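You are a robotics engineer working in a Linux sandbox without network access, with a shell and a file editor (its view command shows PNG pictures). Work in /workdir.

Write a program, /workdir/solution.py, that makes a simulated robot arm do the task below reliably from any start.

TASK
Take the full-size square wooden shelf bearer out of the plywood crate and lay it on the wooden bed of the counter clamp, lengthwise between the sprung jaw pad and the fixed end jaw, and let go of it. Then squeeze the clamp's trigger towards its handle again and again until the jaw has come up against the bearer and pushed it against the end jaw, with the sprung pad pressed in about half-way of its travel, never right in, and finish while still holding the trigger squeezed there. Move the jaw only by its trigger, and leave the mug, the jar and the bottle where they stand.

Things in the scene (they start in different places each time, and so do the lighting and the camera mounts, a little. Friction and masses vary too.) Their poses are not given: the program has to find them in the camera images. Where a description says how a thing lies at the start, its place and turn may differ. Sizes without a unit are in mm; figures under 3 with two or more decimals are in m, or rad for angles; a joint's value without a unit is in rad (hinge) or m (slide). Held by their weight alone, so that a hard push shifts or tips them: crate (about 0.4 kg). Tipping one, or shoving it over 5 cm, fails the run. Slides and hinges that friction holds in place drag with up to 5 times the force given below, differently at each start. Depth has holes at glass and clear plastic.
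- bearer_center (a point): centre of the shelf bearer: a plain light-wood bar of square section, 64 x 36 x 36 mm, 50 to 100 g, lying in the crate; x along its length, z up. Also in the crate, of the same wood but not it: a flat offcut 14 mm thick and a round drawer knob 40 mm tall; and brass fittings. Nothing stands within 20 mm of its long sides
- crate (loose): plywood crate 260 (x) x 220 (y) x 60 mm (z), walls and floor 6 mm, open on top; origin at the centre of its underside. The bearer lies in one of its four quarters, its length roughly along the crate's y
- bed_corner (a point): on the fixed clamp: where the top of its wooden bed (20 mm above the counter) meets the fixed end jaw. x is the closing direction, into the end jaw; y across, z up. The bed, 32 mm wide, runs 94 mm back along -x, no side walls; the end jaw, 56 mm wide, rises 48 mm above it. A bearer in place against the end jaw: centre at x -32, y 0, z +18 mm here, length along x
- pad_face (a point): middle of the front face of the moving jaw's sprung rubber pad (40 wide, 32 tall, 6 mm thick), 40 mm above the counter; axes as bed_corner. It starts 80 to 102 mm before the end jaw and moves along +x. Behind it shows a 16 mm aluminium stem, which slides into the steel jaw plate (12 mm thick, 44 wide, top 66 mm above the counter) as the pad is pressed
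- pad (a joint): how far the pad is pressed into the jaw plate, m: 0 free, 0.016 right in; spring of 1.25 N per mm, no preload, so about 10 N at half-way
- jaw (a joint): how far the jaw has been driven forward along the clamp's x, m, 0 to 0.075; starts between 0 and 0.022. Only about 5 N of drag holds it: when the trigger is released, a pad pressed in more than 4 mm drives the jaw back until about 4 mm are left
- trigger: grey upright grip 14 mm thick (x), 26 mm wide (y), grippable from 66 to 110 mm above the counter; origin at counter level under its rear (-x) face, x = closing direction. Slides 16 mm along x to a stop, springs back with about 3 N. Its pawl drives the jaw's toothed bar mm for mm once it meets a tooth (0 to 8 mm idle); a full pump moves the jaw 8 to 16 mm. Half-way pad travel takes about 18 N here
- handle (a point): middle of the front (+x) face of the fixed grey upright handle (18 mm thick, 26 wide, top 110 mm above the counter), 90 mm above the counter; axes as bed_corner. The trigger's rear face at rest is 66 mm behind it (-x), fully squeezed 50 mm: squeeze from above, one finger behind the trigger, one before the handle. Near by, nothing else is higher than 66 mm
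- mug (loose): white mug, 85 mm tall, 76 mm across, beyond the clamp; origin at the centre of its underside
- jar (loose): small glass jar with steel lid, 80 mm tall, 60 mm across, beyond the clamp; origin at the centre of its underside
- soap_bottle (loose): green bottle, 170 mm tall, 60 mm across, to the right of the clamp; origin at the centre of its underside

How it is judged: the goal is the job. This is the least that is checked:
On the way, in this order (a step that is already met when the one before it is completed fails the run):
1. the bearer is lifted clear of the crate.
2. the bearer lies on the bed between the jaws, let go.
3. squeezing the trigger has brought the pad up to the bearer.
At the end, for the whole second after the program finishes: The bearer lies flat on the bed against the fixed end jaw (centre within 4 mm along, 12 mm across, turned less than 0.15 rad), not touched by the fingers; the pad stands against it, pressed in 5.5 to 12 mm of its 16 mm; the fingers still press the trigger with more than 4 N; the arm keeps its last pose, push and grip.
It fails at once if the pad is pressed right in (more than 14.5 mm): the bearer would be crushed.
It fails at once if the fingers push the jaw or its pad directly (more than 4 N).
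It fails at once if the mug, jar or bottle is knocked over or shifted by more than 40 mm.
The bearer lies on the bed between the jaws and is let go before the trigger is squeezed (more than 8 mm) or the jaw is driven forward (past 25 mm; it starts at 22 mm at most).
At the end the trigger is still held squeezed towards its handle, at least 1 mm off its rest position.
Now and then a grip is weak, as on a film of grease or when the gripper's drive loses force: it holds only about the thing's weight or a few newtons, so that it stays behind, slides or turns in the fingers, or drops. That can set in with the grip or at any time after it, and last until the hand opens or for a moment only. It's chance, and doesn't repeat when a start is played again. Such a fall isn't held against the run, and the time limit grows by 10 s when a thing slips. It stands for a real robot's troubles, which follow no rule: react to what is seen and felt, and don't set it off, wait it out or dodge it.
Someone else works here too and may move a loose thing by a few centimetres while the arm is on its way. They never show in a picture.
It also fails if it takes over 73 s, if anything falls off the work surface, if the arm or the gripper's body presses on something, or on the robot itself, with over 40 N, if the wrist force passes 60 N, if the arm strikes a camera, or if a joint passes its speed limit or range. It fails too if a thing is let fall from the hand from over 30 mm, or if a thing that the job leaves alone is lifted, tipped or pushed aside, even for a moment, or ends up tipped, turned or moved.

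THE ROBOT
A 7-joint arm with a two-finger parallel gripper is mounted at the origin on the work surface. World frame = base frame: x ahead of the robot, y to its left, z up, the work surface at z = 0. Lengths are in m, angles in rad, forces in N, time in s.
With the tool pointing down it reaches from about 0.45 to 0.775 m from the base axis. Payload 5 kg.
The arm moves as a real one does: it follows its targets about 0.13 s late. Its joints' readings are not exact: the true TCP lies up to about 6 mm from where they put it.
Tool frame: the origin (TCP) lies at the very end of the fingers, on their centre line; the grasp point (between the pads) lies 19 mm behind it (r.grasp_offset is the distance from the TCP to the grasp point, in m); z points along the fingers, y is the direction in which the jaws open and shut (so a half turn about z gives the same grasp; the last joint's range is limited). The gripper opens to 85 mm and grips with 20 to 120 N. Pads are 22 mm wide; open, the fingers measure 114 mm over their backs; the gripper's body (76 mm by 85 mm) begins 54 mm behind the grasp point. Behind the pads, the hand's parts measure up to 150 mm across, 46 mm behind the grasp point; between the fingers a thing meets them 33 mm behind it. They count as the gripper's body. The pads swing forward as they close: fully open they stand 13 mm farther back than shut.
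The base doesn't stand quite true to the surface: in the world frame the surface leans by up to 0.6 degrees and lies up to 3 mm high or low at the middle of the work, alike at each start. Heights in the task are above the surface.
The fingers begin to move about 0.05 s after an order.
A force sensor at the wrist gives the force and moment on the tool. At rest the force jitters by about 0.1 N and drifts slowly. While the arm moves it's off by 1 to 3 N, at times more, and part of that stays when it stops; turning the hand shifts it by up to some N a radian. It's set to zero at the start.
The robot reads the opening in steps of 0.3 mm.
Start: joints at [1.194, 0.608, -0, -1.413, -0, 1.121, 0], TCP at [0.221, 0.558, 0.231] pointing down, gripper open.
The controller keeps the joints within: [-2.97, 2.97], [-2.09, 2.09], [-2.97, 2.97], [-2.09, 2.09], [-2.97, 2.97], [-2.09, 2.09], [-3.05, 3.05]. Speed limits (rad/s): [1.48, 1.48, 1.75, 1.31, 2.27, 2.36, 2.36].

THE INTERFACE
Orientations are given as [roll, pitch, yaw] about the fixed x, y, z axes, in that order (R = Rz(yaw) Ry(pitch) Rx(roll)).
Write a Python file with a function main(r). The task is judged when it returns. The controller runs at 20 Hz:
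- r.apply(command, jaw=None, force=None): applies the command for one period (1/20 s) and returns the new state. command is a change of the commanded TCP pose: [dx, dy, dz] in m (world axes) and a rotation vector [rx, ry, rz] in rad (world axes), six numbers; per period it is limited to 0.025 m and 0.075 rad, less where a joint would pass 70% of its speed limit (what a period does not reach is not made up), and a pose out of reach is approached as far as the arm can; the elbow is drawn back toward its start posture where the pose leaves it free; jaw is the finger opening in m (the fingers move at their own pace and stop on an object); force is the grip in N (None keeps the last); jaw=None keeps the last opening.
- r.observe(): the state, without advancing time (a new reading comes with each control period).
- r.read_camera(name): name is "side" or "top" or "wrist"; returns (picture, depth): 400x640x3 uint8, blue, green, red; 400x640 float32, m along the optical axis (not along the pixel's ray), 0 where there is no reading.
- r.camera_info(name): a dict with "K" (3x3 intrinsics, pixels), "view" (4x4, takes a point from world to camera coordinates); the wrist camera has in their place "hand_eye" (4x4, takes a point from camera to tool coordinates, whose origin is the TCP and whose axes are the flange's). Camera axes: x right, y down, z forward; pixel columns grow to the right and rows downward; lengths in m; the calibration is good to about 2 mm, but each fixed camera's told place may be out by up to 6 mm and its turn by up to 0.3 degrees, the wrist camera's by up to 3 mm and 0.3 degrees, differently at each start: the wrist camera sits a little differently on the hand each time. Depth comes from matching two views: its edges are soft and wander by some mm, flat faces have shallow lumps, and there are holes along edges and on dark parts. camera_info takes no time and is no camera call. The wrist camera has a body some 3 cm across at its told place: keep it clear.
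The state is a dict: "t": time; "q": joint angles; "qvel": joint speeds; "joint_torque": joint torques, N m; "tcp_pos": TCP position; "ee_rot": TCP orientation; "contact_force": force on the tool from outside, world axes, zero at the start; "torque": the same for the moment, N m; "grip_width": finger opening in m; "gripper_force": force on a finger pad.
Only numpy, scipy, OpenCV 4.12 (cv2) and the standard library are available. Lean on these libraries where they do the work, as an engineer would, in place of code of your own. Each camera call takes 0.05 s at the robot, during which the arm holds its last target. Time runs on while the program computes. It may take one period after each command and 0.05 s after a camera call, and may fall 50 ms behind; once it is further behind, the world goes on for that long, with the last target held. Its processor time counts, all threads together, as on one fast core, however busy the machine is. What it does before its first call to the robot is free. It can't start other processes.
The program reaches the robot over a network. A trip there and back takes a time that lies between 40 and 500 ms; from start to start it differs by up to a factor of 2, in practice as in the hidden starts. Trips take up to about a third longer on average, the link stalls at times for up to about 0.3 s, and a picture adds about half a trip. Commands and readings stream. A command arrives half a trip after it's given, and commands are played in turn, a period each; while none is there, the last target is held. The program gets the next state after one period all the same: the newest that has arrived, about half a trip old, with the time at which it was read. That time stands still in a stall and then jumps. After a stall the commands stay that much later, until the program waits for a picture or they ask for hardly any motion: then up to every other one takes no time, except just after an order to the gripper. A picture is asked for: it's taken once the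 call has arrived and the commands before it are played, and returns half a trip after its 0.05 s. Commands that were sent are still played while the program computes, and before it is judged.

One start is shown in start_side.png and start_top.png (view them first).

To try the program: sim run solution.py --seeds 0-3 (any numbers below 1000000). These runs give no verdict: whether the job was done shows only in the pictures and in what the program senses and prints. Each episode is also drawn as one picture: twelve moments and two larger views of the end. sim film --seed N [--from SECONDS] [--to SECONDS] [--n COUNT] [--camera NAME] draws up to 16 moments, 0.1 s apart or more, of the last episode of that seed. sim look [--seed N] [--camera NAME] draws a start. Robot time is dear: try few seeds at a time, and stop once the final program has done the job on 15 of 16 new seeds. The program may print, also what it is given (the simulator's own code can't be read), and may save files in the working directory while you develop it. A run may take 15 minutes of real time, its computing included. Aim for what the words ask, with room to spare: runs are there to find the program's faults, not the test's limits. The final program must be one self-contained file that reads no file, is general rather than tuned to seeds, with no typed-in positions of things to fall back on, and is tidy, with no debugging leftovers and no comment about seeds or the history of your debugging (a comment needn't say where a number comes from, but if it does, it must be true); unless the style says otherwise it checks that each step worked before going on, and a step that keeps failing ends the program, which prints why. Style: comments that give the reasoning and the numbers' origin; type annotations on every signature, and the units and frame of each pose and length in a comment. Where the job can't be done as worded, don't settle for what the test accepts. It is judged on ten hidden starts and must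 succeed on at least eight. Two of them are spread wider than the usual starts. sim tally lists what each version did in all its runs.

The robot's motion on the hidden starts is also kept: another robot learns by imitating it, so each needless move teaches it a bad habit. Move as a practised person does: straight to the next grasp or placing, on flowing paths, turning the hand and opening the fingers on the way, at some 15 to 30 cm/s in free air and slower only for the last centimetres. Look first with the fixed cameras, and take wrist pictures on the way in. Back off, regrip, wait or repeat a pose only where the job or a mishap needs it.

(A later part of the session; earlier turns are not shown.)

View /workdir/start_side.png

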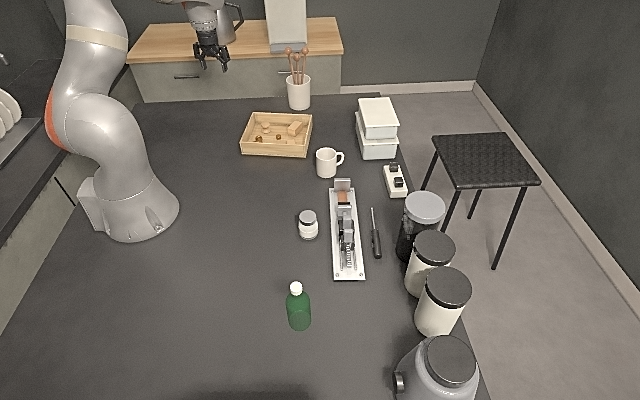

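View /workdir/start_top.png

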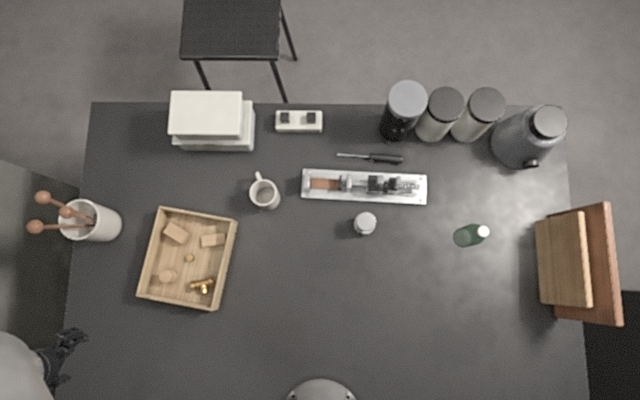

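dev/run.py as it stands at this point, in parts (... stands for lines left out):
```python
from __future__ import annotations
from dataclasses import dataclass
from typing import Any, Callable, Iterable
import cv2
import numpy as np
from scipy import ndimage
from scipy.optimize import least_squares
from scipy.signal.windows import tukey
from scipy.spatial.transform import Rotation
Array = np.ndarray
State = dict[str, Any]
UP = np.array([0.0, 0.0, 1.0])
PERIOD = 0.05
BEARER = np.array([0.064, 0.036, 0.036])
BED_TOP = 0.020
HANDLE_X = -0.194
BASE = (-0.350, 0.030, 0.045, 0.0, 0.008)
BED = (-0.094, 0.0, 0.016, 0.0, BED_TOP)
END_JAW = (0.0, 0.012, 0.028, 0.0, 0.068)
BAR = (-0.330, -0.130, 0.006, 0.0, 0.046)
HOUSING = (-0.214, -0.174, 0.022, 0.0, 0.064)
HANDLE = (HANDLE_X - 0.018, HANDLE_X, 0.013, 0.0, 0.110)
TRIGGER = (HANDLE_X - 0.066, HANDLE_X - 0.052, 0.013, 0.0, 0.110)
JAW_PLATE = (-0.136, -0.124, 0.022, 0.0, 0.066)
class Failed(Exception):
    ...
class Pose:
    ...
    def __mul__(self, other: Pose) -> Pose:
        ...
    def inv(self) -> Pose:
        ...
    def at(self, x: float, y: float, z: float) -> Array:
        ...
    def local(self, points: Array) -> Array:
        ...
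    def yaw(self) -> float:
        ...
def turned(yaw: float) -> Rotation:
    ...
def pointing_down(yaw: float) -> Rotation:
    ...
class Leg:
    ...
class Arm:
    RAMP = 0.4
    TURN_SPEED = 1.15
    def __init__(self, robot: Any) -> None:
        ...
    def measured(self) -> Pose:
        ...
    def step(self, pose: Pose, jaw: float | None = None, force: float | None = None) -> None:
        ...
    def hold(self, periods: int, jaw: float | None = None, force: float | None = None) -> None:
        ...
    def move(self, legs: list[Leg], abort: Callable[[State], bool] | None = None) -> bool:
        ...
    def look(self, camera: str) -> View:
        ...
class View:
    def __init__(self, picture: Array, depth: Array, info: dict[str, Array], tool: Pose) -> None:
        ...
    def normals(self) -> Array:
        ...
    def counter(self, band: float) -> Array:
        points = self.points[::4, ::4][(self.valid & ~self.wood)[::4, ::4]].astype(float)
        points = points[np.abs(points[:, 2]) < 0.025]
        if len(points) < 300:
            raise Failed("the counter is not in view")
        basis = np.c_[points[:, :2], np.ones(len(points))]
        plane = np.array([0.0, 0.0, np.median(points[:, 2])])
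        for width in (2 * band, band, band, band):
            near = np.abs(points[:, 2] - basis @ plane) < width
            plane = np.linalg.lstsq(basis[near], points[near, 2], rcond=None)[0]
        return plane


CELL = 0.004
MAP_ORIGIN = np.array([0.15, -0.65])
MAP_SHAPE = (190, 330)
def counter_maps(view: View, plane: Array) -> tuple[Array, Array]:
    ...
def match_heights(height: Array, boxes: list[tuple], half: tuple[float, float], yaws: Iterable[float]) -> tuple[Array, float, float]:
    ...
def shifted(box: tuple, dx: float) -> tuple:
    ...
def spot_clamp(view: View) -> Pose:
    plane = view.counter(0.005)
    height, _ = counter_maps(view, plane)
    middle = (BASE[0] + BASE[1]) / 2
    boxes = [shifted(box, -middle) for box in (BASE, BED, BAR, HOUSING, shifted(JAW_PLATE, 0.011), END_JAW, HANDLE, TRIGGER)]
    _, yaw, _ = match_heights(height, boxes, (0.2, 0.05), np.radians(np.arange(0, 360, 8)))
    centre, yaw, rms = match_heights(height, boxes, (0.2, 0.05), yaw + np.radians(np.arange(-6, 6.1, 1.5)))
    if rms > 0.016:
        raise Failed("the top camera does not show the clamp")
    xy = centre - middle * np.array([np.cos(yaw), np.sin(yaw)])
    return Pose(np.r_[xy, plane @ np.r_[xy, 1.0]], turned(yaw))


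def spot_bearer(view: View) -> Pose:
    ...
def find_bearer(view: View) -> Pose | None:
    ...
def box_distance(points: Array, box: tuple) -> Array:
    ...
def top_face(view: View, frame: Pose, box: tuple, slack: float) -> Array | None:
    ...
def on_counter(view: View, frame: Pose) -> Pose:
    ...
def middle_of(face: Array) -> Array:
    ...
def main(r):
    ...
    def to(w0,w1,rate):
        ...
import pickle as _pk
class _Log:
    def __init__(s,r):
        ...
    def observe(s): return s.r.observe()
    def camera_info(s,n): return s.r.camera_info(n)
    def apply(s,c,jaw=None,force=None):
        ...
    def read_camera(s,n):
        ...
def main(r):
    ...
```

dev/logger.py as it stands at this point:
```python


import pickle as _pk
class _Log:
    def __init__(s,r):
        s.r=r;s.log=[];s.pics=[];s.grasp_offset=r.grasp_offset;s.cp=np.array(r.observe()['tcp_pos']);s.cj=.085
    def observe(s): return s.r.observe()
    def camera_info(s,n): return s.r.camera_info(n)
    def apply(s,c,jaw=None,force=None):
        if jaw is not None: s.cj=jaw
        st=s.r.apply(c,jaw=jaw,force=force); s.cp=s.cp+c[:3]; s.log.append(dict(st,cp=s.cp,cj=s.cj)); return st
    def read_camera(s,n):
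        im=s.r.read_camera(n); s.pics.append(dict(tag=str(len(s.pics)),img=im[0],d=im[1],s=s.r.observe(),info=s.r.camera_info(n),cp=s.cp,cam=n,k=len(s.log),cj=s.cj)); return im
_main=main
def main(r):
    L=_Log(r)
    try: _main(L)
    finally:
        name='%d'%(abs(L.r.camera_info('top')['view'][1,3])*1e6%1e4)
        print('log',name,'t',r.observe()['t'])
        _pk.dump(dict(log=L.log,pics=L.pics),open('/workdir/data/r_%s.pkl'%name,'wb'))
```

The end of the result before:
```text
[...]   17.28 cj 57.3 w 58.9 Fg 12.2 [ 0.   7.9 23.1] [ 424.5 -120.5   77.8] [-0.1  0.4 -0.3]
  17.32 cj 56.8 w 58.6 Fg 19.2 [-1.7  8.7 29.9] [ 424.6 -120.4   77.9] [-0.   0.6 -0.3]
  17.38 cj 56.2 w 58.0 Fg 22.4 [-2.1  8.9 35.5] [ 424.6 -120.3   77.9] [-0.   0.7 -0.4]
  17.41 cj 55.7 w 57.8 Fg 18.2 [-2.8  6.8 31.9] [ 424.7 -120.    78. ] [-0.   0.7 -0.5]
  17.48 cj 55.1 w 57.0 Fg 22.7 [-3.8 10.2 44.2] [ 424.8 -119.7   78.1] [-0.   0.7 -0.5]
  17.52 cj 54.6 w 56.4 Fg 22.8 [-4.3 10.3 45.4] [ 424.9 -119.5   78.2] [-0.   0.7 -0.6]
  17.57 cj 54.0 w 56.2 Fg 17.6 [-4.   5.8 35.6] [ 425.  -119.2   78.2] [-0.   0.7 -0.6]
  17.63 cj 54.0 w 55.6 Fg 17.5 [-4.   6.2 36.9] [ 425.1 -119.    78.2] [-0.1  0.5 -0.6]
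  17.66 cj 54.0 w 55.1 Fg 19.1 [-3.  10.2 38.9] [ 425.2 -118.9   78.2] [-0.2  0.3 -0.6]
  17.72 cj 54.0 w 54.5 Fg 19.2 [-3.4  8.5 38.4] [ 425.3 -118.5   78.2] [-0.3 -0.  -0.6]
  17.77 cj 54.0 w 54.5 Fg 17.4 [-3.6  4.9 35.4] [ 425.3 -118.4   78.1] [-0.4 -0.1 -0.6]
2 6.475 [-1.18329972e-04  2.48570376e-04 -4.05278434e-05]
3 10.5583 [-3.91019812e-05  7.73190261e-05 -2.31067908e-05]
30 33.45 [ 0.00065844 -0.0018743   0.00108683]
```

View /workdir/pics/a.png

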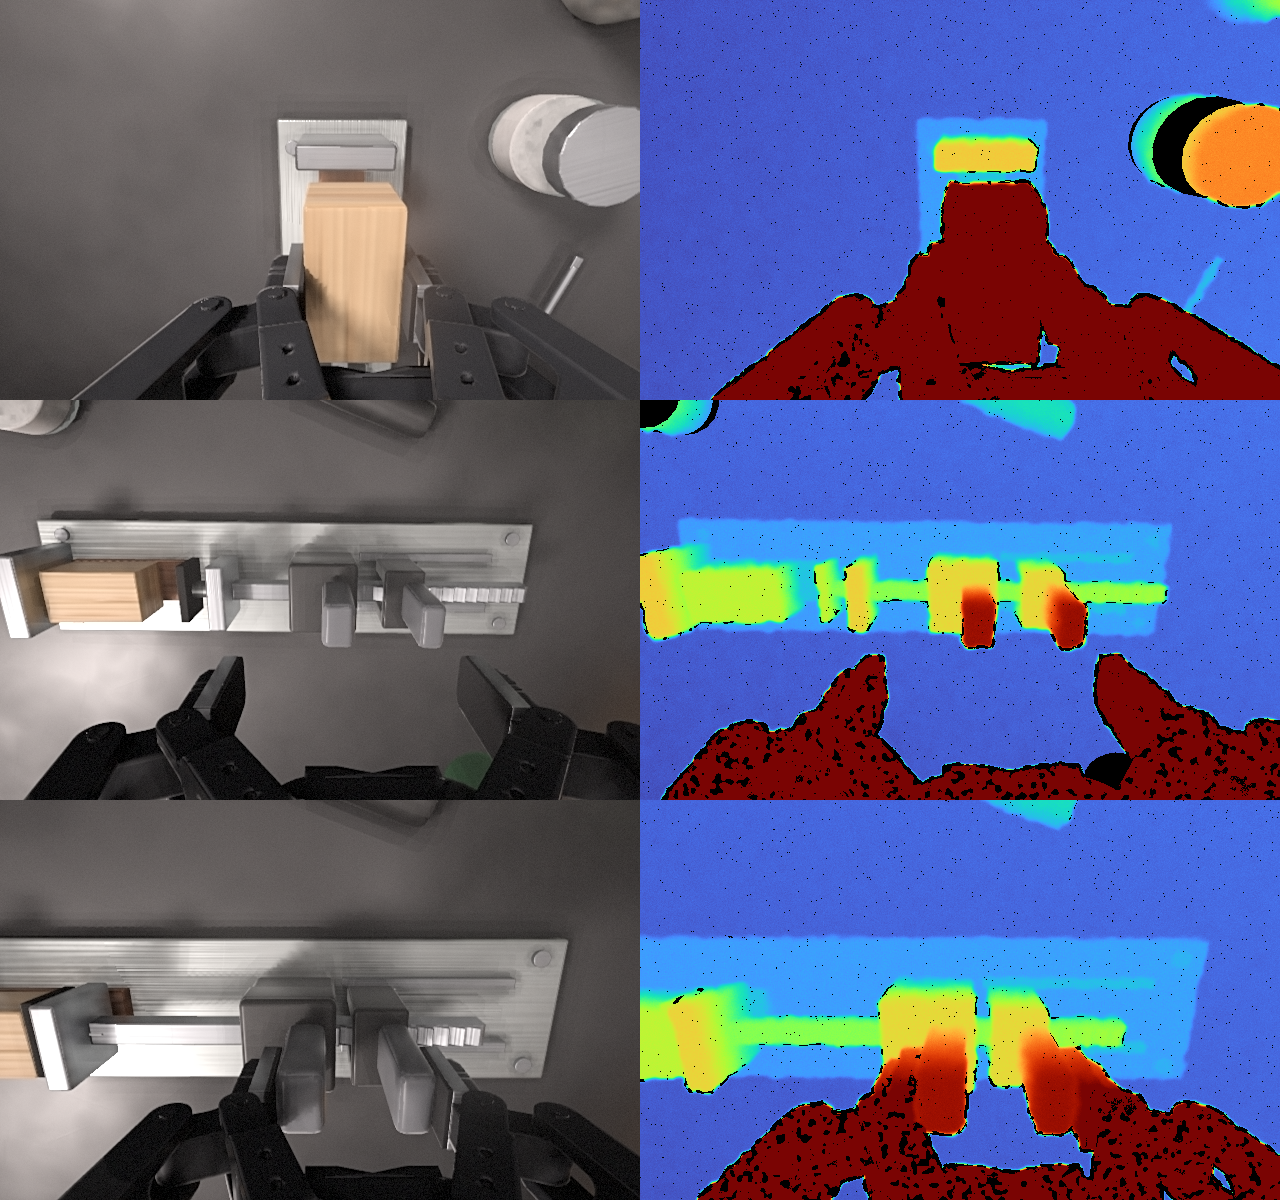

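```bash
cd /workdir; cat > solution.py <<'E'
"""Lay the shelf bearer in the counter clamp and pump the clamp shut on it.

The top camera gives the rough places of the bearer and the clamp; one wrist picture on the way in to each
of grasp, bed and trigger gives the exact ones. The pad's travel is read in two independent ways: from where
the wrist camera sees the jaw plate, and from the force that the pad's spring adds at the trigger.

Units are m, rad, N and s throughout. Frames:
  world   the robot's base frame
  tool    origin at the TCP, z along the fingers, y the way they open; the wrist camera sits on the +x side
  clamp   origin on the counter under bed_corner, x the closing direction, z up
  bearer  origin at its centre, x along its length, z out of its upper face
"""
from __future__ import annotations

from dataclasses import dataclass
from typing import Any, Callable, Iterable, NamedTuple

import cv2
import numpy as np
from scipy import ndimage
from scipy.optimize import least_squares
from scipy.signal.windows import tukey
from scipy.spatial.transform import Rotation

Array = np.ndarray
State = dict[str, Any]

PERIOD = 0.05  # s, the controller's 20 Hz
UP = np.array([0.0, 0.0, 1.0])


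class Block(NamedTuple):
    """An upright box, symmetric about y = 0 (m, in the frame of the thing it is part of)."""
    back: float
    front: float
    half_width: float
    top: float

    def moved(self, dx: float) -> Block:
        """The same box, dx (m) further along x."""
        return self._replace(back=self.back + dx, front=self.front + dx)

    @property
    def middle(self) -> float:
        """x of the box's centre (m)."""
        return (self.back + self.front) / 2


# Sizes from the task (m).
BEARER = np.array([0.064, 0.036, 0.036])
CRATE_FLOOR = 0.006
PAD_SPRING = 1250.0  # N/m
TRIGGER_REST = 0.066  # finger opening that just spans handle and trigger
TOOTH = 0.008  # the longest idle travel of the pawl, so the pitch of the toothed bar

# The clamp's parts (m, clamp frame). Sizes that the task does not give were measured in wrist depth pictures.
BASE = Block(-0.350, 0.030, 0.045, 0.008)
BED = Block(-0.094, 0.0, 0.016, 0.020)
END_JAW = Block(0.0, 0.012, 0.028, 0.068)
BAR = Block(-0.330, -0.130, 0.006, 0.046)
HOUSING = Block(-0.214, -0.174, 0.022, 0.064)
HANDLE = Block(-0.212, -0.194, 0.013, 0.110)
TRIGGER = Block(-0.260, -0.246, 0.013, 0.110)
JAW_PLATE = Block(-0.136, -0.124, 0.022, 0.066)  # at jaw = 0: 6 mm of pad and 16 mm of stem behind x = -0.102
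JAW_AT_TOUCH = 0.102 - BEARER[0]  # jaw travel at which the free pad meets a bearer lying against the end jaw

CARRY_HEIGHT = 0.125  # m, TCP above the counter: the bearer hangs some 30 mm clear of the 85 mm mug
GRASP_DEPTH = 0.008  # m, TCP below the bearer's centre: the fingertips stay 10 mm above what it lies on
CARRY_GRIP = 20.0  # N: ample for 100 g, and the bearer gives way in the fingers before the wrist sees 60 N
END_GAP = 0.006  # m, left between bearer and end jaw when laying it; at least 10 mm remain to the pad
PAD_GOAL = 0.0083  # m: half-way, leaning to the middle of the allowed 5.5 to 12 mm
PAD_TOLERANCE = 0.001  # m, how far short of the goal is near enough
SQUEEZED = 0.051  # m, opening at the end of a stroke: 1 mm short of the stop, so a stroke takes just one tooth
RELEASED = 0.068  # m, opening between strokes: the trigger is back at rest
FINGERTIP_HEIGHT = 0.079  # m, clamp frame: above the 66 mm parts, with 31 mm of the grips between the pads


class Failed(Exception):
    """A step cannot be done; the message says why."""


class Mishap(Exception):
    """The bearer is not where it should be and has to be picked up again."""

    def __init__(self, why: str, near: Array) -> None:
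        """near: where to look for it (m, world)."""
        super().__init__(why)
        self.near = near


# ---------------------------------------------------------------------------------------------------- geometry

@dataclass
class Pose:
    """A frame: its origin (m) and its axes in the parent frame, which is the world unless said otherwise."""
    pos: Array
    rot: Rotation

    def __mul__(self, other: Pose) -> Pose:
        """The pose `other`, given in this frame, in the parent frame."""
        return Pose(self.pos + self.rot.apply(other.pos), self.rot * other.rot)

    def at(self, x: float, y: float, z: float) -> Array:
        """The point (m) of this frame in the parent frame."""
        return self.pos + self.rot.apply([x, y, z])

    def local(self, points: Array) -> Array:
        """Points (m) of the parent frame in this frame."""
        return (points - self.pos) @ self.rot.as_matrix()

    @property
    def yaw(self) -> float:
        """Heading of the x axis (rad)."""
        x, y, _ = self.rot.apply([1.0, 0.0, 0.0])
        return float(np.arctan2(y, x))


def turned(yaw: float) -> Rotation:
    """A turn (rad) about z."""
    return Rotation.from_euler("z", yaw)


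def pointing_down(yaw: float) -> Rotation:
    """Tool axes with the fingers straight down and x at the given heading (rad)."""
    return Rotation.from_euler("xyz", [np.pi, 0.0, yaw])


def nearest_half_turn(yaw: float, reference: float) -> float:
    """Of the headings (rad) that give the same grasp as `yaw`, the one nearest to `reference`."""
    return reference + (yaw - reference + np.pi / 2) % np.pi - np.pi / 2


def pad_setback(opening: float) -> float:
    """How far (m) the fingertips stand behind the TCP at an opening (m).

    The pads swing on links; 57.5 mm links that lean 5.6 mm inwards when shut give the task's 13 mm at 85 mm.
    """
    link, lean = 0.0575, 0.0056
    return float(np.sqrt(link ** 2 - lean ** 2) - np.sqrt(link ** 2 - (opening / 2 - lean) ** 2))


# -------------------------------------------------------------------------------------------------- perception

class View:
    """One picture as a point cloud (m, world), with the pixels that have the colour of wood marked."""

    def __init__(self, picture: Array, depth: Array, intrinsics: Array, camera: Pose, tool: Pose) -> None:
        """camera, tool: world poses when the picture was taken."""
        self.tool = tool
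        # A 3x3 mean over the pixels that have a reading closes pinholes and calms the noise.
        share = cv2.blur((depth > 0).astype(np.float32), (3, 3))
        depth = cv2.blur(depth, (3, 3)) / np.maximum(share, 1e-3)
        self.valid = share > 0.6
        v, u = np.indices(depth.shape)
        to_world = camera.rot.as_matrix() @ np.linalg.inv(intrinsics)
        self.points = (np.dstack([u * depth, v * depth, depth]) @ to_world.T + camera.pos).astype(np.float32)
        # Wood is orange to yellow; the counter, the clamp's metal and the fingers are grey.
        hue, saturation, value = cv2.split(cv2.cvtColor(cv2.blur(picture, (3, 3)), cv2.COLOR_BGR2HSV))
        self.wood = (hue >= 3) & (hue <= 28) & (saturation > 30) & (value > 50)

    def upness(self) -> Array:
        """Per pixel, the z component of the surface normal: 1 on level faces."""
        normal = np.cross(cv2.Sobel(self.points, cv2.CV_32F, 0, 1, ksize=5),
                          cv2.Sobel(self.points, cv2.CV_32F, 1, 0, ksize=5))
        return normal[..., 2] / np.maximum(np.linalg.norm(normal, axis=2), 1e-12)

    def counter(self, band: float) -> Array:
        """The counter as z = a x + b y + c (m, world), fitted to the points within `band` (m) of it."""
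        points = self.points[::4, ::4][(self.valid & ~self.wood)[::4, ::4]].astype(float)
        points = points[np.abs(points[:, 2]) < 0.025]
        if len(points) < 300:
            raise Failed("the counter is not in view")
        basis = np.c_[points[:, :2], np.ones(len(points))]
        plane = np.array([0.0, 0.0, np.median(points[:, 2])])
        for width in (2 * band, band, band, band):
            near = np.abs(points[:, 2] - basis @ plane) < width
            plane = np.linalg.lstsq(basis[near], points[near, 2], rcond=None)[0]
        return plane


class HeightMap:
    """The top camera's view as a grid of heights (m) above the counter."""

    CELL = 0.004  # m, a little over one pixel of the top camera
    ORIGIN = np.array([0.15, -0.65])  # m, world: with SHAPE, the grid covers all that the arm can reach
    SHAPE = (190, 330)

    def __init__(self, view: View) -> None:
        """view: a picture from the top camera."""
        self.plane = view.counter(band=0.005)  # twice that camera's depth noise
        points = view.points[view.valid]
        cells = np.rint((points[:, :2] - self.ORIGIN) / self.CELL).astype(int)
        inside = np.all((cells >= 0) & (cells < self.SHAPE), axis=1)
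        index = np.ravel_multi_index(cells[inside].T, self.SHAPE)
        size = int(np.prod(self.SHAPE))
        count = np.bincount(index, minlength=size).reshape(self.SHAPE)
        nearest_seen = tuple(ndimage.distance_transform_edt(count == 0, return_distances=False, return_indices=True))
        heights = points[:, 2] - points[:, :2] @ self.plane[:2] - self.plane[2]
        self.height, self.wood = (
            (np.bincount(index, values[inside], size).reshape(self.SHAPE) / np.maximum(count, 1))[nearest_seen]
            for values in (heights, view.wood[view.valid]))

    def match(self, height: Array, blocks: list[Block], half: tuple[float, float],
              yaws: Iterable[float]) -> tuple[Pose, float]:
        """Best pose on the counter (world) of a model made of blocks, and the rms height error (m) there.

        half: half length and half width (m, model frame) of the patch that is compared.
        """
        reach = int(np.hypot(*half) / self.CELL) + 1
        padded = np.pad(height, reach).astype(np.float32)
        a, b = np.mgrid[-reach:reach + 1, -reach:reach + 1] * self.CELL
        fits = []
        for yaw in yaws:
            x, y = a * np.cos(yaw) + b * np.sin(yaw), b * np.cos(yaw) - a * np.sin(yaw)
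            model = np.zeros(a.shape, np.float32)
            for block in blocks:
                model[(x >= block.back) & (x <= block.front) & (np.abs(y) <= block.half_width)] = block.top
            mask = ((np.abs(x) <= half[0]) & (np.abs(y) <= half[1])).astype(np.float32)
            model = cv2.GaussianBlur(model, (0, 0), 1.2)  # as soft as the camera's depth edges
            error = cv2.matchTemplate(padded, model, cv2.TM_SQDIFF, mask=mask) / mask.sum()
            fits.append((float(error.min()), float(yaw), np.unravel_index(error.argmin(), error.shape)))
        error, yaw, cell = min(fits)
        xy = self.ORIGIN + self.CELL * np.array(cell)
        return Pose(np.r_[xy, self.plane @ np.r_[xy, 1.0]], turned(yaw)), float(np.sqrt(max(error, 0.0)))

    def clamp(self) -> Pose:
        """The clamp frame (world), good to about a centimetre."""
        parts = (BASE, BED, BAR, HOUSING, JAW_PLATE.moved(0.011), END_JAW, HANDLE, TRIGGER)  # jaw mid-range
        blocks = [part.moved(-BASE.middle) for part in parts]
        half = (0.2, 0.05)  # the base plate and a narrow margin
        rough, _ = self.match(self.height, blocks, half, np.radians(np.arange(0, 360, 8)))
        centre, rms = self.match(self.height, blocks, half, rough.yaw + np.radians(np.arange(-6, 6.1, 1.5)))
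        if rms > 0.016:  # the clamp itself matches to about 0.01
            raise Failed("the top camera does not show the clamp")
        return Pose(centre.at(-BASE.middle, 0.0, 0.0), centre.rot)

    def bearer(self) -> Pose:
        """The likeliest bearer frame (world): a wooden block of its size with free floor around it."""
        blocks = [Block(-1.0, 1.0, 1.0, CRATE_FLOOR),
                  Block(-BEARER[0] / 2, BEARER[0] / 2, BEARER[1] / 2, CRATE_FLOOR + BEARER[2])]
        wooden = np.where(self.wood > 0.5, self.height, 0.0)
        foot, _ = self.match(wooden, blocks, (0.040, 0.032), np.radians(np.arange(0, 180, 10)))
        return Pose(foot.at(0.0, 0.0, CRATE_FLOOR + BEARER[2] / 2), foot.rot)


def patches(mask: Array, min_area: int) -> list[Array]:
    """The connected parts of a pixel mask, largest first, with threads and specks removed."""
    cleaned = cv2.morphologyEx(mask.astype(np.uint8), cv2.MORPH_OPEN, np.ones((5, 5), np.uint8))
    _, labels, stats, _ = cv2.connectedComponentsWithStats(cleaned)
    areas = stats[1:, cv2.CC_STAT_AREA]
    return [labels == k + 1 for k in np.argsort(-areas) if areas[k] >= min_area]


def find_bearer(view: View) -> Pose | None:
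    """The bearer frame (world) in a wrist picture, from its upper face; that may lean by up to some 45 degrees."""
    cloud = view.points[::3, ::3][view.valid[::3, ::3]]
    best, best_misfit = None, 0.009  # m; the round knob and the crate's rim miss the bearer's outline by far more
    for patch in patches(view.valid & view.wood & (view.upness() > 0.7) & (view.points[..., 2] > 0.02), 600):
        face = view.points[patch].astype(float)
        middle = face.mean(axis=0)
        axes = np.linalg.svd(face[::5] - middle, full_matrices=False)[2]
        axes[2] *= np.sign(axes[2, 2])
        axes[1] = np.cross(axes[2], axes[0])
        centre, sides, angle = cv2.minAreaRect(((face - middle) @ axes[:2].T).astype(np.float32))
        misfit = np.abs(np.sort(sides)[::-1] + 0.003 - BEARER[:2]).max()  # soft edges take 3 mm off a face
        around = cloud[np.linalg.norm(cloud[:, :2] - middle[:2], axis=1) < 0.06]
        thickness = middle[2] - np.percentile(around[:, 2], 20)
        if misfit < best_misfit and thickness > 0.026:  # between the offcut's 14 mm and the bearer's 36 mm
            heading = np.radians(angle) + (np.pi / 2 if sides[1] > sides[0] else 0.0)
            best_misfit = misfit
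            best = Pose(middle + np.array(centre) @ axes[:2] - axes[2] * BEARER[2] / 2,
                        Rotation.from_matrix(axes.T) * turned(heading))
    return best


def find_held_bearer(view: View) -> Pose | None:
    """The bearer's pose in the tool frame. The pads leave it only x, z and pitch, so its y is the camera's error."""
    points = view.tool.local(view.points[::2, ::2][(view.valid & view.wood)[::2, ::2]])
    points = points[np.all(np.abs(points) < [0.07, 0.03, 0.055], axis=1)]  # all that the fingers could hold
    if len(points) < 300:
        return None

    def pose(x_z_pitch: Array) -> Pose:
        """The bearer in the tool frame, from its x and z (m) and pitch (rad)."""
        return Pose(np.array([x_z_pitch[0], 0.0, x_z_pitch[1]]), Rotation.from_euler("y", x_z_pitch[2]))

    def distances(x_z_pitch: Array, cloud: Array) -> Array:
        """Signed distances (m) of tool frame points from the bearer's outline in its x-z plane."""
        over = np.abs(pose(x_z_pitch).local(cloud)[:, ::2]) - BEARER[::2] / 2
        return np.linalg.norm(np.maximum(over, 0.0), axis=1) + np.minimum(over.max(axis=1), 0.0)

    core = points[np.abs(points[:, 1] - np.median(points[:, 1])) < 0.012][::4]  # away from the soft side edges
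    fit = min((least_squares(distances, [0.0, -GRASP_DEPTH, pitch], args=(core,), loss="soft_l1", f_scale=0.0005,
                             x_scale=[0.01, 0.01, 0.3], max_nfev=25) for pitch in (0.0, -0.6, 0.6)),
              key=lambda result: result.cost)
    held = pose(fit.x)
    on_surface = points[np.abs(distances(fit.x, points)) < 0.0015]
    held.pos[1] = np.percentile(on_surface[:, 1], [2, 98]).mean()
    return held


def find_top(view: View, clamp: Pose, part: Block, slack: float, name: str) -> Array:
    """x and y (m, clamp frame) of the middle of a part's top, looked for within `slack` (m) of its place."""
    local = clamp.local(view.points)
    found = patches(view.valid & (np.abs(local[..., 2] - part.top) < 0.004)
                    & (local[..., 0] > part.back - slack) & (local[..., 0] < part.front + slack)
                    & (np.abs(local[..., 1]) < part.half_width + slack), 200)
    if not found:
        raise Failed(f"the wrist camera does not show the clamp's {name}")
    return np.percentile(local[found[0]][:, :2], [5, 95], axis=0).mean(axis=0)


def levelled(view: View, clamp: Pose) -> Pose:
    """The clamp frame (world) with the height and lean of the counter as this wrist picture shows it."""
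    plane = view.counter(band=0.002)  # about three times the wrist camera's depth noise
    lean = Rotation.from_rotvec([plane[1], -plane[0], 0.0])
    return Pose(np.r_[clamp.pos[:2], plane @ np.r_[clamp.pos[:2], 1.0]], lean * turned(clamp.yaw))


def pad_travel_seen(view: View, clamp: Pose) -> float:
    """How far (m) the jaw is past the place where its pad meets the bearer; negative before it."""
    track = JAW_PLATE._replace(front=JAW_PLATE.front + JAW_AT_TOUCH + 0.016)
    x, _ = find_top(view, clamp, track, 0.006, "jaw plate")
    return float(x - JAW_PLATE.middle - JAW_AT_TOUCH)


# ------------------------------------------------------------------------------------------------------ motion

@dataclass
class Leg:
    """One straight piece of a path."""
    pos: Array  # m, world: where the TCP ends
    rot: Rotation | None = None  # world: the tool's axes at the end; None keeps them
    speed: float = 0.28  # m/s
    opening: float | None = None  # m, ordered as the leg begins


class Arm:
    """Streams smooth paths to the robot and keeps track of the commanded TCP pose."""

    RAMP = 0.4  # s, to get up to speed or to stop
    TURN_SPEED = 1.15  # rad/s; with the base's turn added, the last joint stays under 70 % of its limit

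    def __init__(self, robot: Any) -> None:
        """robot: the interface that main is given."""
        self.robot = robot
        self.state: State = robot.observe()
        self.target = self.measured()
        self.camera_error = np.zeros(3)  # m, tool frame: how far off the wrist camera sees things

    def measured(self) -> Pose:
        """The TCP's pose (world) in the newest state."""
        return Pose(np.array(self.state["tcp_pos"]), Rotation.from_euler("xyz", self.state["ee_rot"]))

    def step(self, pose: Pose, opening: float | None = None, grip: float | None = None) -> None:
        """One period: command a TCP pose (world) and, if given, an opening (m) and a grip (N)."""
        turn = (pose.rot * self.target.rot.inv()).as_rotvec()
        self.state = self.robot.apply([*(pose.pos - self.target.pos), *turn], jaw=opening, force=grip)
        self.target = pose

    def fingers(self, opening: float, grip: float, done: Callable[[State], bool], timeout: float) -> bool:
        """Order an opening (m) and grip (N) and stand until `done` holds; False after `timeout` (s)."""
        for _ in range(round(timeout / PERIOD)):
            self.step(self.target, opening, grip)
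            if done(self.state):
                return True
        return False

    def move(self, legs: list[Leg], stop: Callable[[State], bool] | None = None) -> bool:
        """Run through the legs as one flowing path; False if `stop` held on the way.

        Each leg gets up to speed while the one before slows down, which rounds the corners.
        """
        previous, end, ramp_before = self.target, 0, 0
        rates = np.zeros((0, 6))  # per period: change of position (m) and rotation vector (rad), world axes
        openings: dict[int, float | None] = {}
        for leg in legs:
            goal = Pose(leg.pos, previous.rot if leg.rot is None else leg.rot)
            change = np.r_[goal.pos - previous.pos, (goal.rot * previous.rot.inv()).as_rotvec()]
            duration = max(np.linalg.norm(change[:3]) / leg.speed, np.linalg.norm(change[3:]) / self.TURN_SPEED)
            ramp = max(2, round(min(self.RAMP, duration) / PERIOD))
            count = max(int(np.ceil(duration / PERIOD)), ramp) + ramp
            profile = tukey(count + 1, 2 * ramp / count)[1:-1]
            begin = end - min(ramp, ramp_before)
            previous, end, ramp_before = goal, begin + len(profile), ramp
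            rates = np.pad(rates, ((0, end - len(rates)), (0, 0)))
            rates[begin:] += np.outer(profile / profile.sum(), change)
            openings[begin] = leg.opening
        for k, rate in enumerate(rates):
            self.step(Pose(self.target.pos + rate[:3], Rotation.from_rotvec(rate[3:]) * self.target.rot),
                      openings.get(k))
            if stop is not None and stop(self.state):
                self.stop_sinking()
                return False
        return True

    def stop_sinking(self) -> None:
        """Take back the part of a descent that the lagging arm has not yet made."""
        ahead = self.state["tcp_pos"][2] - self.target.pos[2]
        count = int(np.ceil(ahead / 0.012))  # m per period that the joints' speed limits allow
        for _ in range(count):
            self.step(Pose(self.target.pos + UP * ahead / count, self.target.rot))

    def look(self, camera: str) -> View:
        """Take a picture; for the wrist camera, first let the arm catch up with its 0.13 s lag."""
        for _ in range(2 if camera == "wrist" else 0):
            self.step(self.target)
        picture, depth = self.robot.read_camera(camera)
        self.state = self.robot.observe()
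        tool, info = self.measured(), self.robot.camera_info(camera)
        matrix = info["hand_eye"] if camera == "wrist" else np.linalg.inv(info["view"])
        lens = Pose(matrix[:3, 3], Rotation.from_matrix(matrix[:3, :3]))
        if camera == "wrist":
            lens = tool * Pose(lens.pos - self.camera_error, lens.rot)
        # The controller drops what a period does not reach, so a free arm at rest off its target has a new one.
        at_rest = np.abs(self.state["qvel"]).max() < 0.02 and self.state["gripper_force"] < 1.0
        if at_rest and np.linalg.norm(tool.pos - self.target.pos) > 0.002:
            self.target = tool
        return View(picture, depth, info["K"], lens, tool)


class Bump:
    """A stop condition: the wrist force has changed by more than the 3 N or so that moving alone explains."""

    def __init__(self, arm: Arm, limit: float = 10.0) -> None:
        """limit: N."""
        self.free, self.limit = np.array(arm.state["contact_force"]), limit

    def __call__(self, state: State) -> bool:
        """Whether the tool has met something."""
        return bool(np.linalg.norm(state["contact_force"] - self.free) > self.limit)


def dropped(state: State) -> bool:
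    """Whether the fingers have closed past the bearer's width."""
    return state["grip_width"] < BEARER[1] - 0.004


def grip_is_weak(state: State) -> bool:
    """Whether the pads press with less than half the ordered force."""
    return state["gripper_force"] < CARRY_GRIP / 2


# ------------------------------------------------------------------------------------------ bearer to the clamp

def rise_legs(arm: Arm, height: float, opening: float | None = None) -> list[Leg]:
    """A leg straight up to a height (m, world), or none if the TCP is about there already."""
    if arm.target.pos[2] > height - 0.02:
        return []
    return [Leg(np.r_[arm.target.pos[:2], height], opening=opening)]


def sight_bearer(arm: Arm, near: Array, yaw: float, height: float) -> tuple[Pose, View]:
    """Hover at a height (m, world) and heading (rad) over a place (m, world) and find the bearer from there."""
    for _ in range(4):
        hover = Leg(np.r_[near[:2], height], pointing_down(yaw), opening=0.07)  # fingers out of the view
        arm.move(rise_legs(arm, height) + [hover])
        view = arm.look("wrist")
        bearer = find_bearer(view)
        if bearer is None:
            height += 0.06  # see more of the counter
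        elif np.linalg.norm(bearer.pos[:2] - near[:2]) < 0.06 and height < 0.17:
            return bearer, view
        else:  # too far off to see whether the fingers have room beside it
            near, yaw, height = bearer.pos, nearest_half_turn(bearer.yaw, yaw), 0.14
    raise Failed("the wrist camera does not show the bearer lying on a long side")


def choose_grasp(view: View, bearer: Pose, yaw: float) -> tuple[Array, float]:
    """TCP position (m, world) and opening (m) across the bearer, at a heading (rad), with room for the fingers."""
    cloud = view.points[::2, ::2][view.valid[::2, ::2]]
    cloud = cloud[cloud[:, 2] < view.tool.pos[2] - 0.005]  # not the fingers themselves
    options = []
    for shift in (0.0, 0.008, -0.008, 0.016, -0.016):
        for opening in (0.054, 0.048, 0.044):
            tcp = bearer.at(shift, 0.0, 0.0) - UP * GRASP_DEPTH
            x, y, z = Pose(tcp, turned(yaw)).local(cloud).T
            # From the task: fingers 22 mm wide and 14.5 mm thick, and 150 mm across 65 mm above their tips.
            outside = opening / 2 + np.interp(z, [0.0, 0.04, 0.065], [0.0145, 0.0165, 0.035])
            hits = (z > 0.0) & (np.abs(x) < 0.014) & (np.abs(y) > BEARER[1] / 2 + 0.008) & (np.abs(y) < outside)
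            options.append((max(int(hits.sum()), 3), tcp, opening))  # up to 3 points may be stray readings
    _, tcp, opening = min(options, key=lambda option: option[0])
    return tcp, opening


def grasp(arm: Arm, view: View, bearer: Pose) -> None:
    """Go down on the bearer (world) and close on it, afresh if the grip is weak."""
    yaw = nearest_half_turn(bearer.yaw, arm.target.yaw)
    tcp, opening = choose_grasp(view, bearer, yaw)
    above = Leg(tcp + UP * 0.055, pointing_down(yaw), 0.15, opening)  # lined up while still above the crate's rim
    if not arm.move([above, Leg(tcp, speed=0.1)], Bump(arm)):
        raise Mishap("the fingers met something on the way down", bearer.pos)
    for _ in range(3):
        arm.fingers(0.0, CARRY_GRIP, lambda state: dropped(state) or not grip_is_weak(state), 1.0)
        arm.step(arm.target)  # the first touch gives a force peak even when the grip is weak
        if dropped(arm.state):
            break
        if not grip_is_weak(arm.state):
            return
        print("the grip is weak: closing afresh")
        arm.fingers(opening, CARRY_GRIP, lambda state: state["grip_width"] > opening - 0.002, 1.0)
    arm.fingers(opening, CARRY_GRIP, lambda state: state["grip_width"] > opening - 0.002, 1.0)
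    raise Mishap("the fingers got no hold on the bearer", bearer.pos)


def laying_pose(clamp: Pose, held: Pose) -> Pose:
    """The TCP pose (world) that lays a bearer, held at `held` (tool frame), on the bed."""
    pitch = (held.rot.as_rotvec()[1] + np.pi / 2) % np.pi - np.pi / 2
    tilt = np.clip(pitch, -0.4, 0.4)  # rad; beyond that the gripper's body would come down on the end jaw
    rot = clamp.rot * pointing_down(0.0) * Rotation.from_euler("y", -tilt)
    cos, sin = np.cos(pitch - tilt), abs(np.sin(pitch - tilt))
    half_length, half_height = (BEARER[0] * cos + BEARER[2] * sin) / 2, (BEARER[0] * sin + BEARER[2] * cos) / 2
    centre = clamp.at(-END_GAP - half_length, 0.0, BED.top + half_height + 0.0007)  # depth is good to 0.7 mm
    return Pose(centre - rot.apply(held.pos), rot)


def lay_on_bed(arm: Arm, clamp: Pose) -> Pose:
    """Carry the grasped bearer to the bed and let go. Takes and returns the clamp frame (world), made better."""
    # From a little behind the bearer's place the camera sees the end jaw past the bearer's front end.
    hover = Leg(clamp.at(-0.048, 0.0, CARRY_HEIGHT), pointing_down(clamp.yaw))
    path = rise_legs(arm, hover.pos[2]) + [hover]
    for _ in range(3):
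        if not arm.move(path, dropped):
            raise Mishap("the bearer slipped out of the fingers", arm.state["tcp_pos"])
        view = arm.look("wrist")
        held = find_held_bearer(view)
        if held is None or dropped(arm.state):
            raise Mishap("the bearer slipped out of the fingers", arm.state["tcp_pos"])
        clamp = levelled(view, clamp)
        x, y = find_top(view, clamp, END_JAW, 0.02, "end jaw")
        clamp = Pose(clamp.at(x - END_JAW.middle, y, 0.0), clamp.rot)
        laid = laying_pose(clamp, held)
        # A grip that weakens now may let the bearer slide, and then the pose just worked out is wrong.
        bump, was_weak = Bump(arm), grip_is_weak(arm.state)
        down = [Leg(laid.pos + UP * 0.05, laid.rot, 0.15), Leg(laid.pos + UP * 0.008, speed=0.13),
                Leg(laid.pos, speed=0.04)]
        arm.move(down, lambda state: dropped(state) or bump(state) or grip_is_weak(state) > was_weak)
        if dropped(arm.state):
            raise Mishap("the bearer slipped out of the fingers", arm.state["tcp_pos"])
        if arm.target.pos[2] - laid.pos[2] < 0.008:
            arm.camera_error[1] += held.pos[1]
            if not arm.fingers(0.056, CARRY_GRIP, lambda state: state["grip_width"] > 0.042, 1.5):
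                raise Failed("the fingers do not open")
            return clamp
        print("the bearer did not come down freely: looking again")
        path = rise_legs(arm, hover.pos[2]) + [hover]
    raise Failed("the bearer does not come down on the bed")


def go_over_trigger(arm: Arm, clamp: Pose) -> Pose:
    """Swing over to the trigger and check the bearer. Takes and returns the clamp frame (world), made better."""
    # From here one picture holds the whole clamp; the camera is on the side that keeps the jaw in view later.
    hover = Leg(clamp.at(-0.19, 0.0, 0.15), clamp.rot * pointing_down(-np.pi / 2), opening=0.08)
    arm.move(rise_legs(arm, hover.pos[2] - 0.01) + [hover])
    view = arm.look("wrist")
    clamp = levelled(view, clamp)
    handle = find_top(view, clamp, HANDLE, 0.014, "handle")
    along = find_top(view, clamp, END_JAW, 0.014, "end jaw") - handle
    clamp = Pose(clamp.at(*handle, 0.0), clamp.rot * turned(np.arctan2(along[1], along[0])))
    clamp = Pose(clamp.at(-HANDLE.middle, 0.0, 0.0), clamp.rot)
    bearer = find_bearer(view)
    if bearer is None:
        raise Mishap("the bearer is not to be seen on the bed", clamp.at(BED.middle, 0.0, 0.0))
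    x, y, z = clamp.local(bearer.pos)
    skew = nearest_half_turn(bearer.yaw, clamp.yaw) - clamp.yaw
    flat = abs(z - BED.top - BEARER[2] / 2) < 0.004 and bearer.rot.apply(UP)[2] > np.cos(0.1)
    if not (flat and BED.back < x < 0.0 and abs(y) < 0.008 and abs(skew) < 0.13):  # inside the task's limits
        raise Mishap("the bearer does not lie true on the bed", bearer.pos)
    return clamp


def load_clamp(arm: Arm) -> Pose:
    """Get the bearer on to the bed and the hand over the trigger; returns the clamp frame (world)."""
    scene = HeightMap(arm.look("top"))
    clamp, bearer = scene.clamp(), scene.bearer()
    # Of the two ways to hold the bearer, take the one with the least turning from here to the clamp.
    near, yaw = bearer.pos, nearest_half_turn(bearer.yaw, (arm.target.yaw + clamp.yaw) / 2)
    height = bearer.pos[2] + 0.085  # low, so that little can change after the picture, but clear of mug and jar
    for _ in range(4):
        try:
            bearer, view = sight_bearer(arm, near, yaw, height)
            grasp(arm, view, bearer)
            clamp = lay_on_bed(arm, clamp)
            return go_over_trigger(arm, clamp)
        except Mishap as mishap:
            print(f"{mishap}: picking it up again")
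            near, yaw, height = mishap.near, nearest_half_turn(arm.target.yaw, clamp.yaw), 0.14
    raise Failed("the bearer did not get on to the bed in four tries")


# ------------------------------------------------------------------------------------------- pumping the clamp

class Trigger:
    """Works the trigger with the front finger resting on the handle."""

    LAG = 2  # periods by which the fingers (0.05 s late) are held back to move with the arm (0.13 s late)

    def __init__(self, arm: Arm, clamp: Pose) -> None:
        """Lower the open fingers round handle and trigger; clamp: its frame (world)."""
        self.arm, self.clamp = arm, clamp
        self.handle_x = HANDLE.front  # m, clamp frame: where the front finger goes
        self.opening = 0.08  # m, as last ordered: 7 mm of room on either side
        self.grip = 45.0  # N: the trigger's 3 N and at most 25 N of drag, with room to spare
        pose = self.pose(self.opening)
        if not arm.move([Leg(pose.pos + UP * 0.055, pose.rot, 0.15), Leg(pose.pos, speed=0.1)], Bump(arm)):
            raise Failed("the fingers met something on the way down to the trigger")
        self.free_force = np.array(arm.state["contact_force"])  # N, world: the wrist's reading out of contact

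    def pose(self, opening: float) -> Pose:
        """TCP pose (world) at an opening (m).

        The fingers close evenly and swing forward, so the hand follows by half the stroke and rises by the
        swing. The pads then neither pull at the handle nor rub along it.
        """
        x = self.handle_x - min(opening, TRIGGER_REST) / 2
        return self.clamp * Pose(np.array([x, 0.0, FINGERTIP_HEIGHT - pad_setback(opening)]),
                                 pointing_down(-np.pi / 2))

    def go(self, opening: float, speed: float) -> None:
        """Open or close smoothly to an opening (m) at a mean speed (m/s)."""
        count = max(4, round(abs(opening - self.opening) / speed / PERIOD))
        profile = tukey(count + 2, 0.6)[1:-1]
        openings = self.opening + (opening - self.opening) * np.cumsum(profile) / profile.sum()
        for for_arm, for_fingers in zip(np.r_[openings, [opening] * self.LAG],
                                        np.r_[[self.opening] * self.LAG, openings]):
            self.arm.step(self.pose(for_arm), for_fingers, self.grip)
        self.opening = opening

    def imbalance(self) -> float:
        """By how much (N) the front finger presses harder on the handle than the rear one on the trigger."""
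        return float(self.clamp.rot.inv().apply(self.arm.state["contact_force"] - self.free_force)[0])

    def force(self) -> float:
        """Force (N) on the trigger: the gripper reports the mean of its two pads."""
        return self.arm.state["gripper_force"] - self.imbalance() / 2


def pump(arm: Arm, clamp: Pose) -> float:
    """Pump until the pad is half-way in and keep hold of the trigger; returns the pad's travel (m)."""
    trigger = Trigger(arm, clamp)
    drag = None  # N at the trigger while the jaw runs free
    goal = SQUEEZED  # the first stroke is always safe: the pad starts at least 16 mm short of pressing
    for _ in range(16):
        trigger.go(goal, 0.025 if goal == SQUEEZED else 0.018)
        seen = pad_travel_seen(arm.look("wrist"), clamp)
        force, imbalance = trigger.force(), trigger.imbalance()
        if drag is None or seen < -0.004:
            drag = force
        felt = (force - drag) / PAD_SPRING
        print("w %.1f %.1f seen %.1f felt %.1f F %.1f imb %.1f Fz %.1f" % (goal*1e3, arm.state["grip_width"]*1e3, seen*1e3, felt*1e3, force, imbalance, arm.state["contact_force"][2]))
        travel = (seen + felt) / 2 if felt > 0.0015 else seen
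        trigger.grip = max(20.0, drag + PAD_SPRING * 0.012)
        short = PAD_GOAL - travel
        if short < PAD_TOLERANCE:
            return travel
        if trigger.opening - SQUEEZED > 0.0005:
            goal = max(SQUEEZED, trigger.opening - short)
        else:
            trigger.go(RELEASED, 0.05)
            trigger.handle_x += np.clip(imbalance / 15000.0, -0.001, 0.001)
            goal = max(SQUEEZED, SQUEEZED + TOOTH - short)
    raise Failed("the pad does not come half-way in")


def main(r: Any) -> None:
    """Do the job, or print why it cannot be done."""
    arm = Arm(r)
    try:
        travel = pump(arm, load_clamp(arm))
    except Failed as failure:
        print(f"stopped: {failure}")
    else:
        print(f"done: holding the trigger with the pad pressed in {travel * 1000:.1f} mm")
E
cat > dev/off.py <<'E'
import sys,glob,pickle,time;sys.path.insert(0,'.')
from solution import *
np.set_printoptions(suppress=True,precision=1,linewidth=200)
def mk(p):
    tool=Pose(p['s']['tcp_pos'],Rotation.from_euler('xyz',p['s']['ee_rot']));i=p['info']
    M=i['hand_eye'] if p['cam']=='wrist' else np.linalg.inv(i['view']);l=Pose(M[:3,3],Rotation.from_matrix(M[:3,:3]))
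    return View(p['img'],p['d'],i['K'],tool*l if p['cam']=='wrist' else l,tool)
def load(n): return pickle.load(open('data/r_%s.pkl'%n,'rb'))
if __name__=='__main__':
  for n in ('9145','5162'):
    d=load(n);t=time.time();h=HeightMap(mk(d['pics'][0]));c=h.clamp();b=h.bearer();print(c.pos*1e3,c.yaw,b.pos*1e3,b.yaw,time.time()-t)
    t=time.time();v=mk(d['pics'][1]);b=find_bearer(v);print(b.pos*1e3,choose_grasp(v,b,b.yaw),time.time()-t)
    t=time.time();hd=find_held_bearer(mk(d['pics'][2]));print(hd and (hd.pos*1e3,hd.rot.as_rotvec()*57),time.time()-t)
    b=find_bearer(mk(d['pics'][3]));print(b and c.local(b.pos)*1e3)
    H=h.height;print([ (round(.15+.004*i,3),round(H[i,90:200].max(),3)) for i in range(140,180,4)])
E
python3 dev/off.py; cat > dev/go.sh <<'E'
cd /workdir; cat solution.py $2 dev/logger.py > dev/run.py; sim run dev/run.py --seeds $1 | grep -v drawn
E
```

```text
[499.4  98.2  -1.6] 1.2566370614359172 [370.  302.   23.5] 0.34906585039886584 0.7056148052215576
[368.2 292.8  26.9] (array([0.4, 0.3, 0. ]), 0.054) 0.07651996612548828
None 0.01530599594116211
None
[(0.71, np.float64(0.083)), (0.726, np.float64(0.082)), (0.742, np.float64(0.077)), (0.758, np.float64(0.04)), (0.774, np.float64(0.025)), (0.79, np.float64(0.016)), (0.806, np.float64(0.004)), (0.822, np.float64(0.17)), (0.838, np.float64(0.214)), (0.854, np.float64(0.212))]
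[579.2  -3.8  -1. ] 1.8413223608540177 [478.  346.   26.3] 1.5707963267948963 0.6474645137786865
[487.3 330.   29.3] (array([0.5, 0.3, 0. ]), 0.048) 0.05881667137145996
(array([ 0.3, -2.2, -8. ]), array([0. , 0.1, 0. ])) 0.030278444290161133
[-47.8   2.6  43.5]
[(0.71, np.float64(0.082)), (0.726, np.float64(0.079)), (0.742, np.float64(0.072)), (0.758, np.float64(0.039)), (0.774, np.float64(0.02)), (0.79, np.float64(0.006)), (0.806, np.float64(0.1)), (0.822, np.float64(0.211)), (0.838, np.float64(0.212)), (0.854, np.float64(0.215))]
```

```bash
cd /workdir; python3 - <<'E'
s=open('solution.py').read()
s=s.replace("""            model = cv2.GaussianBlur(model, (0, 0), 1.2)  # as soft as the camera's depth edges
            error = cv2.matchTemplate(padded, model, cv2.TM_SQDIFF, mask=mask) / mask.sum()
""","""            model = cv2.GaussianBlur(model, (0, 0), 1.2) * mask  # as soft as the camera's depth edges
            # The squared difference under the mask, written out: OpenCV's masked form is several times slower.
            error = (cv2.matchTemplate(padded ** 2, mask, cv2.TM_CCORR) + np.sum(model ** 2)
                     - 2 * cv2.matchTemplate(padded, model, cv2.TM_CCORR)) / mask.sum()
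""")
open('solution.py','w').write(s)
E
python3 dev/off.py | head -1; bash dev/go.sh 0-3
```

```text
[499.4  98.2  -1.6] 1.2566370614359172 [370.  302.   23.5] 0.34906585039886584 0.33283495903015137
seed 0: ran (16.22 s, 0.21 s of it while the program computed)
  peaks (forces smoothed over 0.04 s; joint_speed as a share of its limit): {'wrist_N': 10.56, 'joint_speed': 0.53}
  printed:
    the bearer is not to be seen on the bed: picking it up again
    stopped: the wrist camera does not show the bearer lying on a long side
    log 9145 t 14.8833
seed 1: ran (7.59 s, 0.36 s of it while the program computed)
  peaks (forces smoothed over 0.04 s; joint_speed as a share of its limit): {'wrist_N': 13.19, 'joint_speed': 0.34}
  printed:
    stopped: the wrist camera does not show the clamp's end jaw
    log 5162 t 6.2
seed 2: ran (30.98 s, 0.19 s of it while the program computed)
  peaks (forces smoothed over 0.04 s; joint_speed as a share of its limit): {'wrist_N': 36.62, 'joint_speed': 0.6}
  printed:
    the bearer is not to be seen on the bed: picking it up again
    w 51.0 51.3 seen -19.3 felt 0.0 F 15.2 imb -4.2 Fz 6.1
    w 51.0 51.3 seen -11.4 felt 0.0 F 15.2 imb -2.3 Fz 6.4
    w 51.0 51.3 seen -3.5 felt 0.2 F 15.5 imb -1.2 Fz 7.0
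    w 51.0 51.6 seen 4.0 felt 7.2 F 24.3 imb -1.8 Fz 6.9
    w 56.3 56.7 seen 6.5 felt 9.5 F 27.2 imb -1.3 Fz 5.9
    done: holding the trigger with the pad pressed in 8.0 mm
    log 1689 t 29.6583
seed 3: ran (14.81 s, 0.19 s of it while the program computed)
  peaks (forces smoothed over 0.04 s; joint_speed as a share of its limit): {'wrist_N': 9.37, 'joint_speed': 0.54}
  printed:
    the bearer is not to be seen on the bed: picking it up again
    stopped: the wrist camera does not show the bearer lying on a long side
    log 350 t 13.475
4 run
```

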